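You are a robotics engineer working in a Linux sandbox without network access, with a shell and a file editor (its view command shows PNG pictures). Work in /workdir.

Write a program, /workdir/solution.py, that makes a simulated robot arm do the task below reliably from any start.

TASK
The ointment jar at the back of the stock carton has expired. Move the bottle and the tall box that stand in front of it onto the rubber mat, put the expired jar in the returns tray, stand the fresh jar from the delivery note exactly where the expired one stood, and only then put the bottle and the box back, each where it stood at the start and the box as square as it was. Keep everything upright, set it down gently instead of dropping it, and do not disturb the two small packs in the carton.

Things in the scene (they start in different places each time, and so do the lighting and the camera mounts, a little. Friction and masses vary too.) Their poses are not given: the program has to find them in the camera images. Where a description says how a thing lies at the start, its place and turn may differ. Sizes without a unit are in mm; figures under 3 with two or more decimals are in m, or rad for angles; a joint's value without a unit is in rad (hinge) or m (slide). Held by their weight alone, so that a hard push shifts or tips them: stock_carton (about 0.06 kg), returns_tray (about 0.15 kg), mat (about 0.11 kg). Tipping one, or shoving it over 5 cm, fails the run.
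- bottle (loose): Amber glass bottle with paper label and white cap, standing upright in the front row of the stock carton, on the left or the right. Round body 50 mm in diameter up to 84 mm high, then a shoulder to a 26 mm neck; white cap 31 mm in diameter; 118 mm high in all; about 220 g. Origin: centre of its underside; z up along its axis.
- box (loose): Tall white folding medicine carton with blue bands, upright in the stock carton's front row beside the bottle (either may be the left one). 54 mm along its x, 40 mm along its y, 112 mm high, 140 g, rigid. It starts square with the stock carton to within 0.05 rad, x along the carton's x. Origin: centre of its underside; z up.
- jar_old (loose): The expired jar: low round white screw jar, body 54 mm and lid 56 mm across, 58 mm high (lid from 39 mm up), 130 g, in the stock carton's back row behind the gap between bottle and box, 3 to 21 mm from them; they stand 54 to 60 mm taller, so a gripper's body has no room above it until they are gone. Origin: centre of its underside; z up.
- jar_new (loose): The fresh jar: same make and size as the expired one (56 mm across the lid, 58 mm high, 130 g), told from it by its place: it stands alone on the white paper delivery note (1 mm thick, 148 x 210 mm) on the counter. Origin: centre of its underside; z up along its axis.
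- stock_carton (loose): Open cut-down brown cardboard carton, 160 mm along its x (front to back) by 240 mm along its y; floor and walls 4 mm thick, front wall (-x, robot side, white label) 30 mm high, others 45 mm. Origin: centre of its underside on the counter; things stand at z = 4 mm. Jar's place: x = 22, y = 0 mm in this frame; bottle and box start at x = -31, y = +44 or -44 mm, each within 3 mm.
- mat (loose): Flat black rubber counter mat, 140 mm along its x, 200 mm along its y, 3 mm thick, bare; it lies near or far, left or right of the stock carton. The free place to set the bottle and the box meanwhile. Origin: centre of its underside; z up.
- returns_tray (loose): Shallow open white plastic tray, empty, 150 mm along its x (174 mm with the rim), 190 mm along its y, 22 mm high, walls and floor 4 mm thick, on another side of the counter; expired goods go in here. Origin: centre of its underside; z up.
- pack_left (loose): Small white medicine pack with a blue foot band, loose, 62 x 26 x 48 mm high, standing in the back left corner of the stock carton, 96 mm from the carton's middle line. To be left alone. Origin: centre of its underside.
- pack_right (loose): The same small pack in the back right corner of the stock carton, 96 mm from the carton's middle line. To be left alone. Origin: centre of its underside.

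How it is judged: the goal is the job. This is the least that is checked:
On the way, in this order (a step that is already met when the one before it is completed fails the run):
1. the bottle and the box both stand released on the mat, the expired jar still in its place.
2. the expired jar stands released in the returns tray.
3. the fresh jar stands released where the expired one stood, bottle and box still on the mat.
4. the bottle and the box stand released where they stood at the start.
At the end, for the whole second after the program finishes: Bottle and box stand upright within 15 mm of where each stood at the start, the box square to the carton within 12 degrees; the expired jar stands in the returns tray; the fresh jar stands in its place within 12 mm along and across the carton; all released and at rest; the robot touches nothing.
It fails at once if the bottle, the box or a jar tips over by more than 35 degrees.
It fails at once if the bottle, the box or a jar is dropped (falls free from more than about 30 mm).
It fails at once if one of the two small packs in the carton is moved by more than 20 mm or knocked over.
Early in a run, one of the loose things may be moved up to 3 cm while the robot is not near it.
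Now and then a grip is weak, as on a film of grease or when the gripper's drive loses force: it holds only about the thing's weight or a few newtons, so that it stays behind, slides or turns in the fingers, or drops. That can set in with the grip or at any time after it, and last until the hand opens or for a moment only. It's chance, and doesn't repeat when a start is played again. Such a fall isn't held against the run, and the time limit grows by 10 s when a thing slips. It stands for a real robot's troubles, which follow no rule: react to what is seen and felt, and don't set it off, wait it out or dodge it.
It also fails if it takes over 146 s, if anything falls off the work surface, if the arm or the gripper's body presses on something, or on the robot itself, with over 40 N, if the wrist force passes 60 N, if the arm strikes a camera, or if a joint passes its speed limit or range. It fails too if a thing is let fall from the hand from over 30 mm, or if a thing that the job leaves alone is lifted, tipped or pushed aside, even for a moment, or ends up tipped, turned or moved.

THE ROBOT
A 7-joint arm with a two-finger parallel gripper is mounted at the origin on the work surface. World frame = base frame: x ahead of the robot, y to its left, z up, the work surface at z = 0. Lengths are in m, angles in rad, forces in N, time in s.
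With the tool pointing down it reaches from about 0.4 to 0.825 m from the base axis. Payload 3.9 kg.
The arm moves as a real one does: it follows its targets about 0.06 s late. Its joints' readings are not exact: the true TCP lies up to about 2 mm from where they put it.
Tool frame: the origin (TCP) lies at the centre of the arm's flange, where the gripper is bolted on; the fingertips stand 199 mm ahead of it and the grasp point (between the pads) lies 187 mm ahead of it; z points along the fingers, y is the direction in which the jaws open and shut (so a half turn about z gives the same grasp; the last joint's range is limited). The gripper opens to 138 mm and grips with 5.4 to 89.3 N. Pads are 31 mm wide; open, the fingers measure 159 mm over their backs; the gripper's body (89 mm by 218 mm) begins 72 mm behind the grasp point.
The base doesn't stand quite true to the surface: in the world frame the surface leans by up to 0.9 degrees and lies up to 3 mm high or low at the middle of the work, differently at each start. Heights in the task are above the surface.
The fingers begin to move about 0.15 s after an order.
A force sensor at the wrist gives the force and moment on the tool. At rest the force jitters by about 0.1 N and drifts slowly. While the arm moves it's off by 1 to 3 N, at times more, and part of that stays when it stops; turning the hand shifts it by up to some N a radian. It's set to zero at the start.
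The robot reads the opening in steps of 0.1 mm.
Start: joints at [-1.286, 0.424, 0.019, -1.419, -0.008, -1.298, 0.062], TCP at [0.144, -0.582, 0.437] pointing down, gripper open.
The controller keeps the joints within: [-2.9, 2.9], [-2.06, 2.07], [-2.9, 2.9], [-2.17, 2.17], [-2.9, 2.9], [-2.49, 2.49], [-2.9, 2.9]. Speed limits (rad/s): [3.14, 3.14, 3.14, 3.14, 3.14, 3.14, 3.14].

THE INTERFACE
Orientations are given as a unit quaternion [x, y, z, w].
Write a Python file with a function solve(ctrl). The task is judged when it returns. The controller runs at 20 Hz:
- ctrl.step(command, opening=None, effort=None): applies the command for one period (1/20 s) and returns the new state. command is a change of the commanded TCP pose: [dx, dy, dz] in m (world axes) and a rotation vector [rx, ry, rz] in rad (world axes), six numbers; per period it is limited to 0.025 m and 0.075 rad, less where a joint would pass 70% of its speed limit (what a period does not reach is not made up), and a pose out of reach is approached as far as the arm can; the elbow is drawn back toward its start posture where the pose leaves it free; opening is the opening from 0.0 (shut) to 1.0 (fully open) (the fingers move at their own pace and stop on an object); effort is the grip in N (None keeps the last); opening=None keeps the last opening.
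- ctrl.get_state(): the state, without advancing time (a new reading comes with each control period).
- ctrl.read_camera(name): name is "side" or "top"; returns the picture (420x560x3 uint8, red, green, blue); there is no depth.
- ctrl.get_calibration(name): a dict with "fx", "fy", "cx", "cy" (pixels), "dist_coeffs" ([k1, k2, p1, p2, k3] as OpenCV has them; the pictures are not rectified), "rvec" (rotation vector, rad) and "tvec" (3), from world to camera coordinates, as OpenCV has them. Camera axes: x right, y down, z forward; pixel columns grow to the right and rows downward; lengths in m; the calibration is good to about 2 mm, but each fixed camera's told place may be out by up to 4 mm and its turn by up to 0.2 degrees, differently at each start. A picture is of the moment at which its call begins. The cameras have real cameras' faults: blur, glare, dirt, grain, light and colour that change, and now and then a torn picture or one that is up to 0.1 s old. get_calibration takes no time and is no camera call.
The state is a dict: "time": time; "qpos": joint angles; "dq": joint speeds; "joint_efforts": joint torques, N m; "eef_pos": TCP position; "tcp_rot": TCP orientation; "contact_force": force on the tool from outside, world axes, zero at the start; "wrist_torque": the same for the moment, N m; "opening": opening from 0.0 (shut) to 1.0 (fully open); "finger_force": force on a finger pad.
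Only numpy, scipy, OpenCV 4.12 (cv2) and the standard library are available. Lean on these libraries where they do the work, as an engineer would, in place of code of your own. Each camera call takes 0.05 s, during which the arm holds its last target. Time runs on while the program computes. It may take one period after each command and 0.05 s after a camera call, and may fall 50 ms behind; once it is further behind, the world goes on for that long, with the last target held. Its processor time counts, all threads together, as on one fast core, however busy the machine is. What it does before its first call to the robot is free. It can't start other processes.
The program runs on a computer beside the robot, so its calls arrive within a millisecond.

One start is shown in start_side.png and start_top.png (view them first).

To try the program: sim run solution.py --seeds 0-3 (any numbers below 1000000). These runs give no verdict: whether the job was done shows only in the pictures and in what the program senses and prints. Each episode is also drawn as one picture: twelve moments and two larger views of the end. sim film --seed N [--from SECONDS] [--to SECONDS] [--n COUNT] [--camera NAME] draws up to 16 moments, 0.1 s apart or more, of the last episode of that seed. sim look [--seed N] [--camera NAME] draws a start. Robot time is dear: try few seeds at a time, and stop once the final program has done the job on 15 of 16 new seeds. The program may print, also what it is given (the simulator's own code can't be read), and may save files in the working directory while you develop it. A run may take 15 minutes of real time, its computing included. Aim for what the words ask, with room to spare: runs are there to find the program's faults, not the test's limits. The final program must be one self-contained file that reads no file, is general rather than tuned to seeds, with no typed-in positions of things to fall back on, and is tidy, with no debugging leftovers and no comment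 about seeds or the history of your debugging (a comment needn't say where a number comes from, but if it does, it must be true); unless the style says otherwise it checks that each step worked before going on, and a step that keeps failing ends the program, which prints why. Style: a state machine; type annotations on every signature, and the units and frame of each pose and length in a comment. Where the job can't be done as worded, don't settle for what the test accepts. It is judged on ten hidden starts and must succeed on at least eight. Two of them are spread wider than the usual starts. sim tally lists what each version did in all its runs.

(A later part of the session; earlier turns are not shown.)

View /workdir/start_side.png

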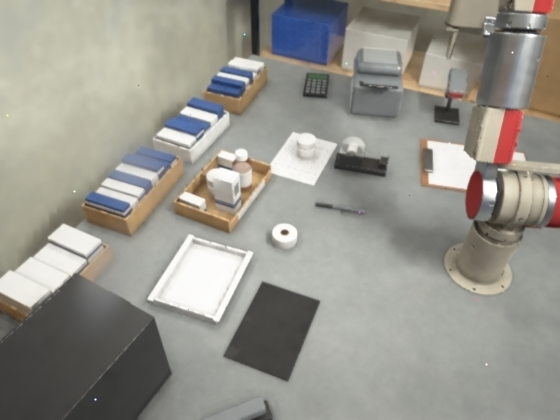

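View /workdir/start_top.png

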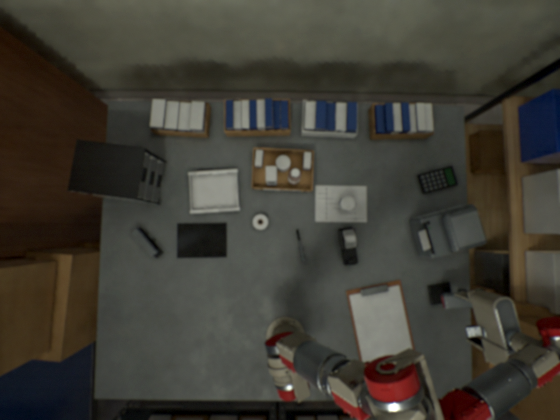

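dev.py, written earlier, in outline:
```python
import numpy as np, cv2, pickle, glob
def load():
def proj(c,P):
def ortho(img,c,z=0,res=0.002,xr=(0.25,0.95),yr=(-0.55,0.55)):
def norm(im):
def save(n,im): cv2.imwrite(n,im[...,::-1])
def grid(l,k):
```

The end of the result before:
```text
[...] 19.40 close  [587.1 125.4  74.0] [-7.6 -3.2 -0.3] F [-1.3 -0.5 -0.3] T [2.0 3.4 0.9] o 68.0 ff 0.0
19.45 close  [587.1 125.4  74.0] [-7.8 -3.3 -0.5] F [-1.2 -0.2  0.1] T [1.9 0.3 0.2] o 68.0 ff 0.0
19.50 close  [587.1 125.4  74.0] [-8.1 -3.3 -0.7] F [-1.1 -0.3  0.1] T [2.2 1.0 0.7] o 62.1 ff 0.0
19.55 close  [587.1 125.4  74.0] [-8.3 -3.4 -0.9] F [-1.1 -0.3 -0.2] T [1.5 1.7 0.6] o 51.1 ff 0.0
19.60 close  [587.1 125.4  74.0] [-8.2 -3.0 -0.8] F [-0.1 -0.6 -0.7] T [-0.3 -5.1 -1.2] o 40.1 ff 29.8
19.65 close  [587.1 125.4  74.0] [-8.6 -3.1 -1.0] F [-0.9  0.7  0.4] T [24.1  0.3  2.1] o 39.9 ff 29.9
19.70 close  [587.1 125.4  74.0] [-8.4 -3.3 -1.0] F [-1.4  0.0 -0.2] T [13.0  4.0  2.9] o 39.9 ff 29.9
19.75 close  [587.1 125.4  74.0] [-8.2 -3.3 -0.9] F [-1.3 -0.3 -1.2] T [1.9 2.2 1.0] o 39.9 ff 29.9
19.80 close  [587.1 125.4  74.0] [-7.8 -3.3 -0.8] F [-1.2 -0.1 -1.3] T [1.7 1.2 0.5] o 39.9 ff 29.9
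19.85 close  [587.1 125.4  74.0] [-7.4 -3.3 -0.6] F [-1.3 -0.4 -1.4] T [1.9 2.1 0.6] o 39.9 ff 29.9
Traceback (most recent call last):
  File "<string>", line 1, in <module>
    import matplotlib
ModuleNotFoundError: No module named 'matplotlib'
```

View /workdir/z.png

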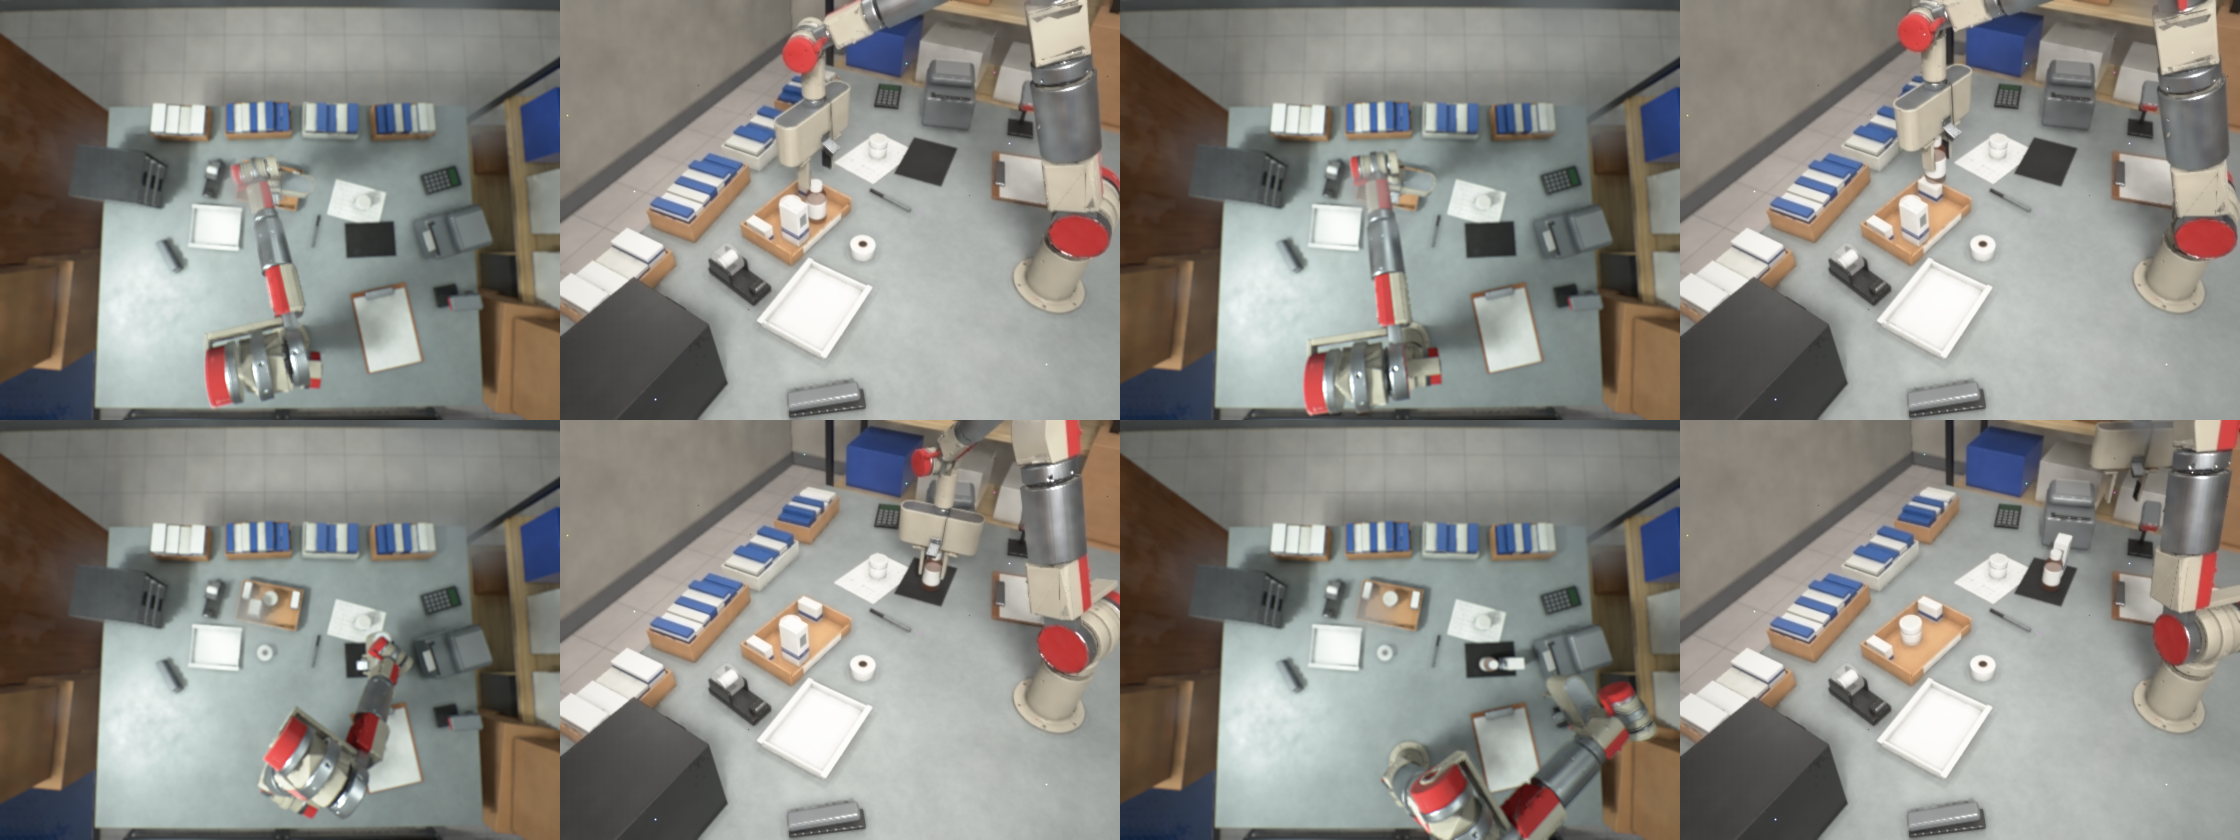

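```bash
cd /workdir; cat > t5.py <<'E'
from dev import *
from scipy.spatial.transform import Rotation
np.set_printoptions(precision=2,suppress=True,linewidth=200,floatmode='fixed')
log,pics,cal=pickle.load(open('data/exp1.pkl','rb'))
L=[]
for t,tag,fr in pics[1:]:
    _,c,s=min(log,key=lambda l:abs(l[2]['time']-t))
    R=Rotation.from_quat(s['tcp_rot']); 
    print(t,tag,(s['eef_pos']-c[:3]-[0,0,.187])*1000,np.degrees((R*Rotation.from_euler('xz',[np.pi,c[3]]).inv()).as_rotvec()),s['qpos'])
    u,v=proj(cal['side'],s['eef_pos']+R.apply([0,0,.15]))[0].astype(int);h=55
    im=np.pad(np.mean(fr['side'],0),((99,99),(99,99),(0,0)))[v-h+99:v+h+99,u-h+99:u+h+99]
    im=cv2.resize(norm(im),None,fx=5,fy=5,interpolation=cv2.INTER_CUBIC)
    P=[(x,y,.115) for x in(-.0445,.0445) for y in(-.109,.109)]+[(0,y*s['opening']*.069,.199) for y in(-1,1)]
    for p in proj(cal['side'],s['eef_pos']+R.apply(P)): cv2.circle(im,(int((p[0]-u+h+.5)*5),int((p[1]-v+h+.5)*5)),3,(255,0,0),-1)
    L.append(im)
save('z.png',grid(L[:6],3))
E
python3 t5.py
```

View /workdir/z.png

```text
5.05 hover [-5.09  4.87  1.29] [-0.22 -0.38  0.03] [-0.07  0.41  0.28 -1.69 -0.13 -1.06  0.45]
9.05 lift [-5.98 -0.97  0.42] [-0.45  0.03 -0.54] [ 0.08  0.39  0.06 -1.60 -0.03 -1.15  0.36]
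13.75 touch [-5.86 -2.03  2.43] [-0.12  0.49 -0.55] [-0.46  0.45 -0.18 -1.95  0.10 -0.76  0.85]
18.15 hover [-6.06 -1.35  0.90] [-0.44 -0.04 -0.63] [ 0.14  0.46  0.18 -1.60 -0.10 -1.09  0.56]
22.1 lift [-5.94 -0.92  0.46] [-0.44 -0.00 -0.56] [ 0.23  0.44  0.05 -1.52 -0.03 -1.19  0.50]
27.4 touch [-5.80 -1.94  1.98] [-0.06  0.51 -0.56] [-0.63  0.52 -0.13 -1.80  0.08 -0.84  0.75]
33.0 park [ 0.52  1.93 -0.33] [-0.08  0.07  0.19] [-0.82  0.31 -0.21 -1.61  0.07 -1.23  0.00]
```

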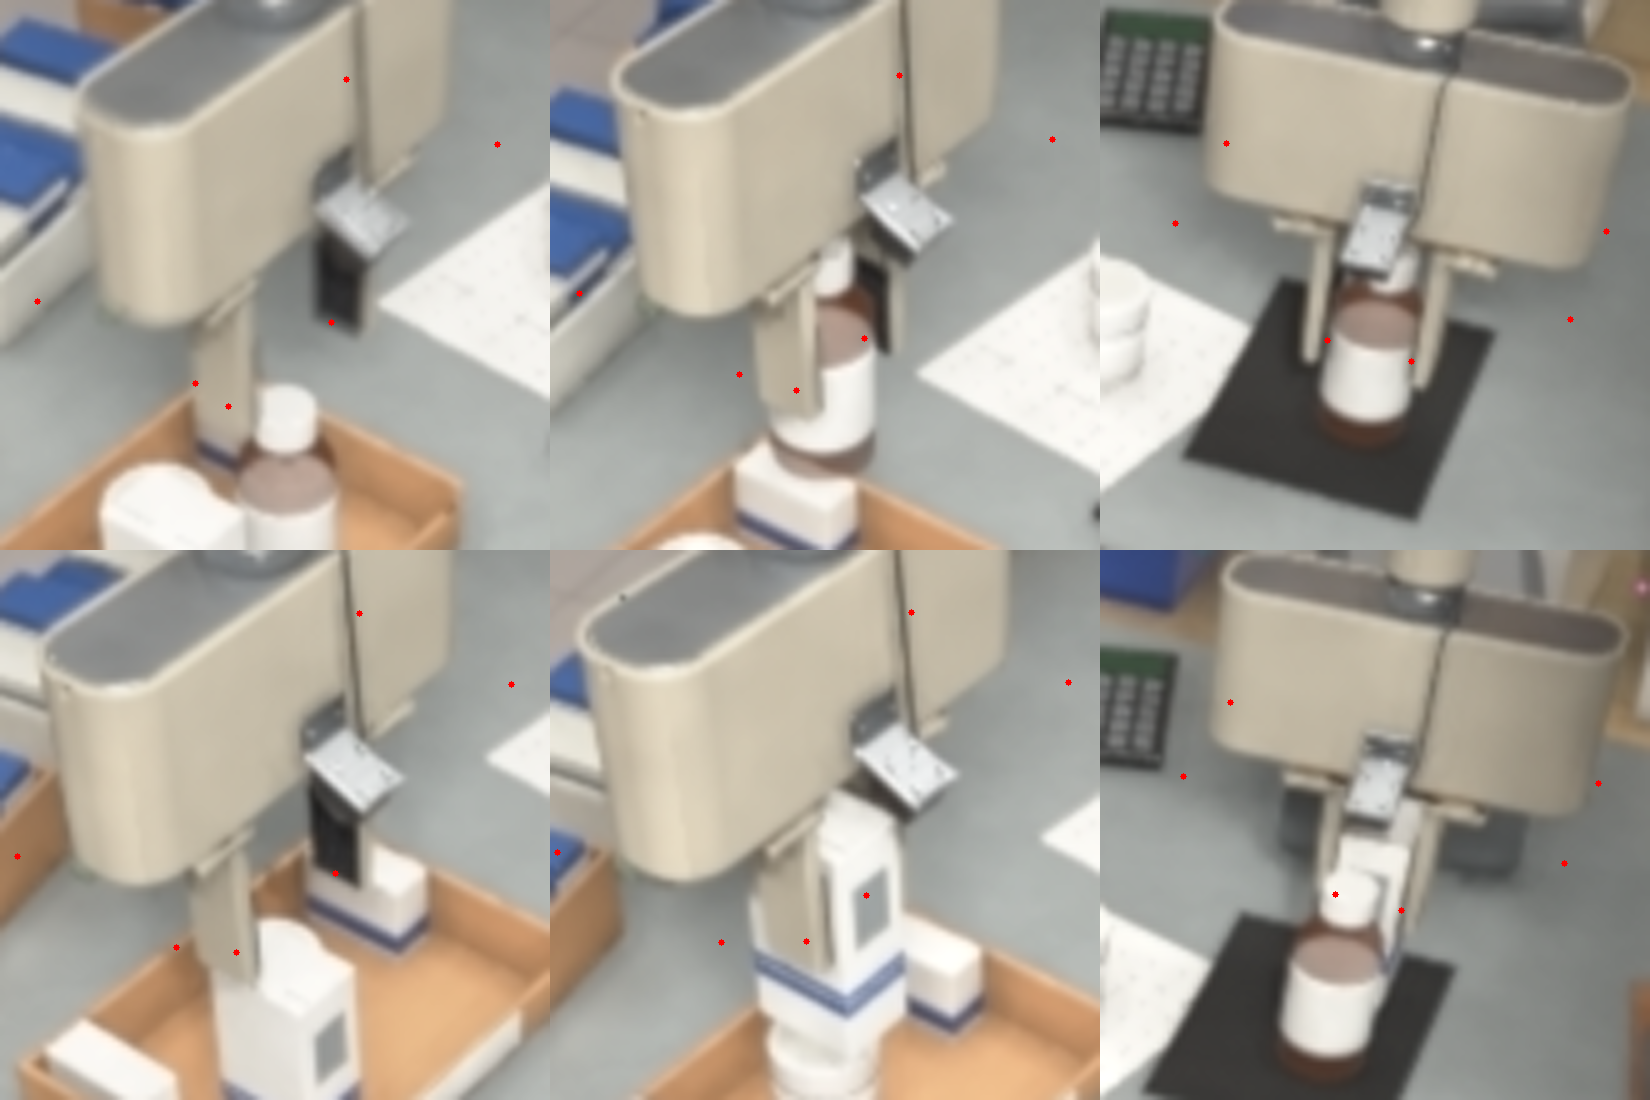

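```bash
cd /workdir; cat > t6.py <<'E'
from dev import *
from scipy.spatial.transform import Rotation
np.set_printoptions(precision=3,suppress=True,linewidth=200,floatmode='fixed')
log,pics,cal=pickle.load(open('data/exp1.pkl','rb'))
for i,(t,c,s) in enumerate(log):
    if i<95 and (i%2==0 or 28<i<36) or i>len(log)-70 and i%3==0:
        R=Rotation.from_quat(s['tcp_rot'])
        print(f"{s['time']:.2f}",t,((s['eef_pos']-c[:3]-[0,0,.187])*1000).round().astype(int),np.degrees((R*Rotation.from_euler('xz',[np.pi,c[3]]).inv()).as_rotvec()).round(1),s['qpos'],s['dq'].round(2))
E
python3 t6.py
```

```text
1.45  [0 0 0] [ 0.200 -0.400  0.000] [-1.282  0.424  0.026 -1.420 -0.004 -1.299  0.060] [ 0.010  0.000  0.000 -0.000 -0.070 -0.000  0.030]
1.55 go [-2 -3  1] [-0.100 -0.000 -0.300] [-1.280  0.423  0.025 -1.420 -0.011 -1.297  0.063] [ 0.010 -0.040 -0.010 -0.010 -0.030  0.040  0.010]
1.65 go [-13 -14   3] [-0.900 -0.100 -1.700] [-1.279  0.411  0.024 -1.432 -0.014 -1.282  0.063] [ 0.070 -0.220 -0.080 -0.340 -0.020  0.140  0.000]
1.75 go [-29 -21   4] [-0.800  1.000 -3.800] [-1.253  0.379  0.012 -1.481 -0.027 -1.274  0.071] [ 0.420 -0.400  0.000 -0.560 -0.260  0.090  0.010]
1.85 go [-26 -20   4] [-0.600  0.400 -3.600] [-1.210  0.337  0.025 -1.540 -0.020 -1.259  0.069] [ 0.410 -0.430  0.300 -0.580  0.010  0.130 -0.140]
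1.95 go [-17 -18   4] [-0.600  0.100 -2.500] [-1.157  0.297  0.045 -1.595 -0.021 -1.241  0.070] [ 0.600 -0.390  0.140 -0.520  0.030  0.180  0.070]
2.05 go [-15 -17   5] [-0.700 -0.100 -2.200] [-1.107  0.259  0.061 -1.645 -0.022 -1.226  0.078] [ 0.440 -0.350  0.120 -0.470 -0.090  0.100  0.130]
2.15 go [-17 -18   5] [-0.600  0.000 -2.400] [-1.064  0.225  0.076 -1.689 -0.025 -1.220  0.091] [ 0.460 -0.320  0.170 -0.410 -0.020  0.030  0.150]
2.25 go [-18 -18   5] [-0.600 -0.000 -2.500] [-1.015  0.195  0.093 -1.728 -0.026 -1.212  0.107] [ 0.510 -0.290  0.190 -0.350 -0.010  0.070  0.180]
2.35 go [-17 -18   5] [-0.600 -0.100 -2.400] [-0.963  0.168  0.114 -1.760 -0.027 -1.206  0.126] [ 0.540 -0.250  0.210 -0.300 -0.010  0.050  0.210]
2.45 go [-16 -17   5] [-0.600 -0.100 -2.200] [-0.908  0.146  0.135 -1.787 -0.028 -1.202  0.149] [ 0.570 -0.200  0.220 -0.240 -0.010  0.030  0.230]
2.55 go [-15 -17   5] [-0.600 -0.200 -2.200] [-0.854  0.128  0.158 -1.809 -0.028 -1.199  0.173] [ 0.540 -0.150  0.230 -0.180 -0.030  0.020  0.250]
2.65 go [-15 -16   5] [-0.600 -0.200 -2.200] [-0.800  0.115  0.183 -1.824 -0.029 -1.197  0.200] [ 0.550 -0.110  0.250 -0.120 -0.010  0.010  0.270]
2.75 go [-15 -16   5] [-0.600 -0.200 -2.200] [-0.745  0.107  0.208 -1.833 -0.031 -1.196  0.228] [ 0.550 -0.050  0.250 -0.060 -0.020 -0.000  0.290]
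2.85 go [-15 -16   5] [-0.500 -0.300 -2.200] [-0.690  0.104  0.233 -1.837 -0.033 -1.196  0.257] [ 0.560  0.000  0.250 -0.000 -0.030 -0.000  0.290]
2.90 go [-15 -16   5] [-0.600 -0.300 -2.200] [-0.663  0.104  0.246 -1.837 -0.034 -1.195  0.272] [ 0.550  0.000  0.250 -0.010 -0.040  0.040  0.290]
2.95 go [-16 -16   5] [-0.600 -0.500 -2.200] [-0.635  0.104  0.258 -1.837 -0.036 -1.193  0.287] [ 0.560 -0.000  0.250  0.010 -0.050  0.030  0.290]
3.00 go [-17 -15   5] [-0.700 -0.600 -2.200] [-0.607  0.104  0.271 -1.836 -0.039 -1.191  0.301] [ 0.560  0.040  0.250  0.010 -0.050  0.010  0.290]
3.05 go [-18 -15   4] [-0.600 -0.400 -2.200] [-0.580  0.108  0.283 -1.835 -0.041 -1.193  0.316] [ 0.550  0.100  0.240  0.080 -0.060 -0.090  0.290]
3.10 go [-19 -15   4] [-0.600 -0.200 -2.200] [-0.552  0.113  0.295 -1.829 -0.045 -1.199  0.330] [ 0.550  0.110  0.230  0.130 -0.070 -0.080  0.280]
3.15 go [-19 -15   4] [-0.600 -0.200 -2.200] [-0.525  0.120  0.306 -1.822 -0.049 -1.200  0.344] [ 0.550  0.160  0.230  0.190 -0.080 -0.030  0.270]
3.20 go [-19 -15   5] [-0.600 -0.300 -2.200] [-0.498  0.128  0.318 -1.812 -0.053 -1.201  0.358] [ 0.550  0.180  0.220  0.210 -0.090 -0.050  0.270]
3.25 go [-19 -15   5] [-0.600 -0.300 -2.200] [-0.471  0.138  0.329 -1.801 -0.058 -1.204  0.371] [ 0.540  0.200  0.220  0.240 -0.100 -0.060  0.260]
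3.35 go [-19 -15   5] [-0.600 -0.300 -2.200] [-0.417  0.161  0.350 -1.774 -0.069 -1.211  0.395] [ 0.540  0.250  0.200  0.300 -0.120 -0.080  0.230]
3.45 go [-19 -15   5] [-0.600 -0.300 -2.200] [-0.364  0.188  0.369 -1.742 -0.082 -1.220  0.417] [ 0.530  0.300  0.180  0.360 -0.140 -0.100  0.200]
3.55 go [-20 -16   5] [-0.500 -0.300 -2.300] [-0.312  0.219  0.385 -1.704 -0.097 -1.231  0.436] [ 0.520  0.330  0.140  0.410 -0.160 -0.130  0.170]
3.65 go [-19 -17   5] [-0.600 -0.400 -2.400] [-0.261  0.254  0.397 -1.659 -0.114 -1.244  0.451] [ 0.500  0.360  0.090  0.460 -0.170 -0.150  0.130]
3.75 go [-15 -13   5] [-0.500 -0.700 -2.000] [-0.215  0.289  0.406 -1.615 -0.130 -1.252  0.461] [ 0.390  0.300  0.090  0.380 -0.120  0.070  0.070]
3.85 go [-10  -1   5] [-0.200 -0.800 -0.600] [-0.183  0.310  0.415 -1.586 -0.136 -1.260  0.462] [ 0.250  0.120  0.020  0.160 -0.000 -0.040 -0.020]
3.95 go [-8  2  4] [-0.300 -0.500 -0.300] [-0.168  0.318  0.405 -1.577 -0.137 -1.266  0.461] [ 0.100  0.040 -0.180  0.030 -0.010 -0.020 -0.050]
4.05 go [-7 -2  9] [-0.600 -0.200 -0.700] [-0.158  0.323  0.383 -1.577 -0.137 -1.266  0.457] [ 0.110  0.080 -0.260  0.010 -0.000 -0.010 -0.020]
4.15 go [-5 -8 19] [-0.600 -0.700 -1.500] [-0.150  0.335  0.359 -1.591 -0.137 -1.229  0.457] [ 0.070  0.180 -0.200 -0.320 -0.030  0.640  0.020]
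4.25 go [ -4 -12  20] [-0.600 -0.700 -1.800] [-0.141  0.357  0.339 -1.630 -0.140 -1.167  0.459] [ 0.130  0.260 -0.220 -0.410 -0.050  0.580  0.050]
4.35 go [ -4 -12  14] [-0.600 -0.200 -1.700] [-0.126  0.383  0.320 -1.666 -0.143 -1.112  0.462] [ 0.160  0.230 -0.170 -0.290 -0.020  0.480  0.020]
4.45 go [ -4 -11   6] [-0.600 -0.100 -1.700] [-0.112  0.399  0.304 -1.685 -0.145 -1.078  0.463] [ 0.110  0.090 -0.130 -0.090  0.000  0.200  0.000]
4.55 go [-4 -9  3] [-0.700 -0.200 -1.400] [-0.101  0.403  0.294 -1.689 -0.145 -1.068  0.461] [ 0.110  0.010 -0.090 -0.000  0.000  0.040 -0.050]
4.65 go [-5 -6  3] [-0.700 -0.300 -1.100] [-0.090  0.403  0.285 -1.689 -0.140 -1.066  0.456] [ 0.120  0.010 -0.090 -0.000  0.060  0.010 -0.050]
4.75 go [-6 -3  2] [-0.600 -0.200 -0.800] [-0.077  0.404  0.275 -1.689 -0.134 -1.065  0.452] [ 0.140  0.010 -0.090 -0.000  0.050  0.010 -0.050]
5.15 down [-5  3  2] [-0.300 -0.300 -0.200] [-0.066  0.406  0.271 -1.689 -0.129 -1.060  0.447] [ 0.040  0.030 -0.160  0.000  0.040 -0.030 -0.030]
5.25 down [-6 -2  5] [-0.500 -0.100 -0.700] [-0.060  0.411  0.254 -1.692 -0.126 -1.053  0.444] [ 0.070  0.080 -0.180 -0.080  0.020  0.160 -0.020]
5.35 down [-6 -5  7] [-0.600 -0.100 -1.000] [-0.052  0.422  0.237 -1.703 -0.125 -1.030  0.443] [ 0.090  0.150 -0.170 -0.140  0.000  0.280 -0.000]
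5.45 down [-6 -6  7] [-0.600  0.000 -1.100] [-0.044  0.439  0.223 -1.718 -0.125 -1.000  0.443] [ 0.090  0.170 -0.120 -0.140 -0.020  0.320 -0.000]
5.55 down [-6 -6  7] [-0.600  0.000 -1.100] [-0.034  0.456  0.212 -1.732 -0.125 -0.969  0.443] [ 0.100  0.170 -0.120 -0.130 -0.000  0.310 -0.000]
5.65 down [-6 -4  7] [-0.500  0.000 -1.000] [-0.025  0.473  0.201 -1.745 -0.125 -0.937  0.443] [ 0.090  0.180 -0.090 -0.120 -0.000  0.310 -0.000]
5.75 down [-6 -3  7] [-0.400  0.100 -0.800] [-0.016  0.492  0.194 -1.757 -0.125 -0.906  0.443] [ 0.080  0.190 -0.060 -0.110  0.000  0.300 -0.000]
5.85 down [-6  0  4] [-0.300  0.100 -0.500] [-0.008  0.509  0.189 -1.767 -0.125 -0.879  0.442] [ 0.090  0.150 -0.060 -0.070  0.030  0.230 -0.040]
5.95 down [-6  0  1] [-0.300 -0.000 -0.500] [-0.000  0.519  0.179 -1.772 -0.124 -0.862  0.440] [ 0.050  0.050 -0.120 -0.010  0.020  0.070 -0.030]
6.05 down [-6 -1  0] [-0.400 -0.000 -0.600] [ 0.005  0.521  0.169 -1.772 -0.120 -0.859  0.436] [ 0.060  0.000 -0.080  0.000  0.040  0.010 -0.040]
6.15 down [-7 -1  0] [-0.400  0.000 -0.600] [ 0.011  0.521  0.161 -1.772 -0.115 -0.859  0.433] [ 0.060 -0.000 -0.070  0.000  0.050  0.000 -0.040]
6.25 down [-7 -1  0] [-0.400  0.100 -0.600] [ 0.016  0.521  0.154 -1.772 -0.111 -0.859  0.429] [ 0.050  0.010 -0.070 -0.000  0.040  0.000 -0.040]
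6.35 close [-8 -1 -1] [-0.500  0.200 -0.600] [ 0.020  0.522  0.147 -1.772 -0.107 -0.859  0.425] [ 0.050  0.010 -0.060  0.010  0.040  0.000 -0.040]
6.45 close [-8 -1 -1] [-0.500  0.300 -0.600] [ 0.025  0.523  0.141 -1.772 -0.103 -0.859  0.422] [ 0.050  0.010 -0.060  0.000  0.040 -0.000 -0.030]
29.35 go [-21 -25   3] [-0.300  0.700 -5.500] [-0.615  0.284 -0.059 -1.620  0.005 -1.245  0.723] [ 0.370 -0.230  0.410 -0.290  0.090  0.060 -0.380]
29.50 go [-10 -16   3] [-0.300  0.000 -4.100] [-0.547  0.255  0.004 -1.657 -0.006 -1.228  0.653] [ 0.400 -0.180  0.370 -0.180  0.060  0.020 -0.560]
29.65 go [-13 -18   3] [-0.300  0.300 -4.400] [-0.495  0.233  0.049 -1.683 -0.020 -1.228  0.581] [ 0.340 -0.110  0.310 -0.130 -0.070 -0.010 -0.470]
29.80 go [-13 -18   3] [-0.400  0.300 -4.400] [-0.439  0.221  0.096 -1.698 -0.030 -1.226  0.510] [ 0.400 -0.050  0.310 -0.060 -0.070  0.010 -0.470]
29.95 go [-12 -17   3] [-0.400  0.200 -4.200] [-0.378  0.219  0.142 -1.701 -0.041 -1.226  0.439] [ 0.420  0.000  0.300  0.000 -0.070  0.020 -0.480]
30.10 go [-14 -15   3] [-0.500 -0.200 -4.100] [-0.318  0.219  0.186 -1.701 -0.052 -1.221  0.367] [ 0.390  0.030  0.280  0.010 -0.080 -0.050 -0.490]
30.25 go [-17 -15   3] [-0.500  0.200 -4.100] [-0.261  0.232  0.229 -1.685 -0.065 -1.234  0.292] [ 0.380  0.130  0.280  0.170 -0.100 -0.030 -0.510]
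30.40 go [-15 -13   3] [-0.500 -0.100 -3.600] [-0.205  0.255  0.269 -1.656 -0.081 -1.240  0.216] [ 0.350  0.160  0.240  0.210 -0.090 -0.020 -0.480]
30.55 go [-10  -2   3] [-0.400 -0.400 -1.000] [-0.164  0.274  0.289 -1.631 -0.089 -1.243  0.161] [ 0.160  0.080 -0.010  0.090 -0.020 -0.030 -0.140]
30.70 go [-6  3  2] [-0.500 -0.300  0.100] [-0.150  0.281  0.279 -1.624 -0.091 -1.244  0.151] [ 0.040  0.000 -0.150 -0.010  0.000  0.010 -0.020]
30.85 go [ 5 13  1] [-0.400 -0.200  1.400] [-0.156  0.274  0.243 -1.636 -0.077 -1.237  0.148] [-0.160 -0.190 -0.340 -0.290  0.160  0.060 -0.020]
31.00 go [ 7 14  1] [-0.500  0.000  1.600] [-0.193  0.238  0.182 -1.683 -0.055 -1.225  0.143] [-0.300 -0.240 -0.430 -0.310  0.140  0.080 -0.050]
31.15 go [ 6 13  1] [-0.600  0.000  1.600] [-0.240  0.206  0.120 -1.724 -0.037 -1.213  0.134] [-0.320 -0.180 -0.400 -0.230  0.110  0.060 -0.070]
31.30 go [ 6 13  1] [-0.600  0.100  1.600] [-0.291  0.183  0.060 -1.752 -0.023 -1.205  0.120] [-0.360 -0.120 -0.390 -0.150  0.080  0.030 -0.100]
31.45 go [ 6 13  1] [-0.600  0.100  1.600] [-0.349  0.171  0.002 -1.768 -0.011 -1.201  0.104] [-0.400 -0.040 -0.380 -0.060  0.070  0.020 -0.120]
31.60 go [ 6 13  2] [-0.600  0.200  1.600] [-0.412  0.169 -0.053 -1.772 -0.002 -1.199  0.084] [-0.450 -0.000 -0.350  0.000  0.060  0.010 -0.140]
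31.75 go [ 3 14  1] [-0.400  0.400  1.600] [-0.482  0.173 -0.104 -1.771  0.008 -1.200  0.062] [-0.490  0.100 -0.320  0.050  0.070 -0.070 -0.150]
31.90 go [ 2 15  1] [-0.200  0.600  1.600] [-0.557  0.192 -0.149 -1.750  0.020 -1.206  0.040] [-0.520  0.170 -0.270  0.190  0.090  0.010 -0.140]
32.05 go [ 2 15  1] [-0.200  0.500  1.600] [-0.637  0.223 -0.187 -1.715  0.034 -1.211  0.021] [-0.550  0.230 -0.230  0.280  0.100 -0.060 -0.120]
32.20 go [ 2 15  1] [-0.100  0.600  1.500] [-0.721  0.262 -0.217 -1.668  0.049 -1.221  0.006] [-0.560  0.290 -0.170  0.350  0.100 -0.080 -0.070]
32.35 go [-8  2  0] [-0.500  0.500 -0.300] [-0.803  0.300 -0.235 -1.622  0.061 -1.225  0.000] [-0.300  0.180 -0.260  0.200 -0.040  0.020  0.020]
32.50 go [-17  -5   1] [-0.500  0.600 -1.900] [-0.826  0.308 -0.244 -1.609  0.063 -1.232  0.003] [-0.030 -0.010  0.100  0.010  0.320  0.030 -0.070]
32.65 go [0 2 0] [-0.000  0.100  0.100] [-0.816  0.308 -0.214 -1.609  0.067 -1.233  0.005] [ 0.020 -0.020  0.140  0.060  0.060 -0.060 -0.010]
```

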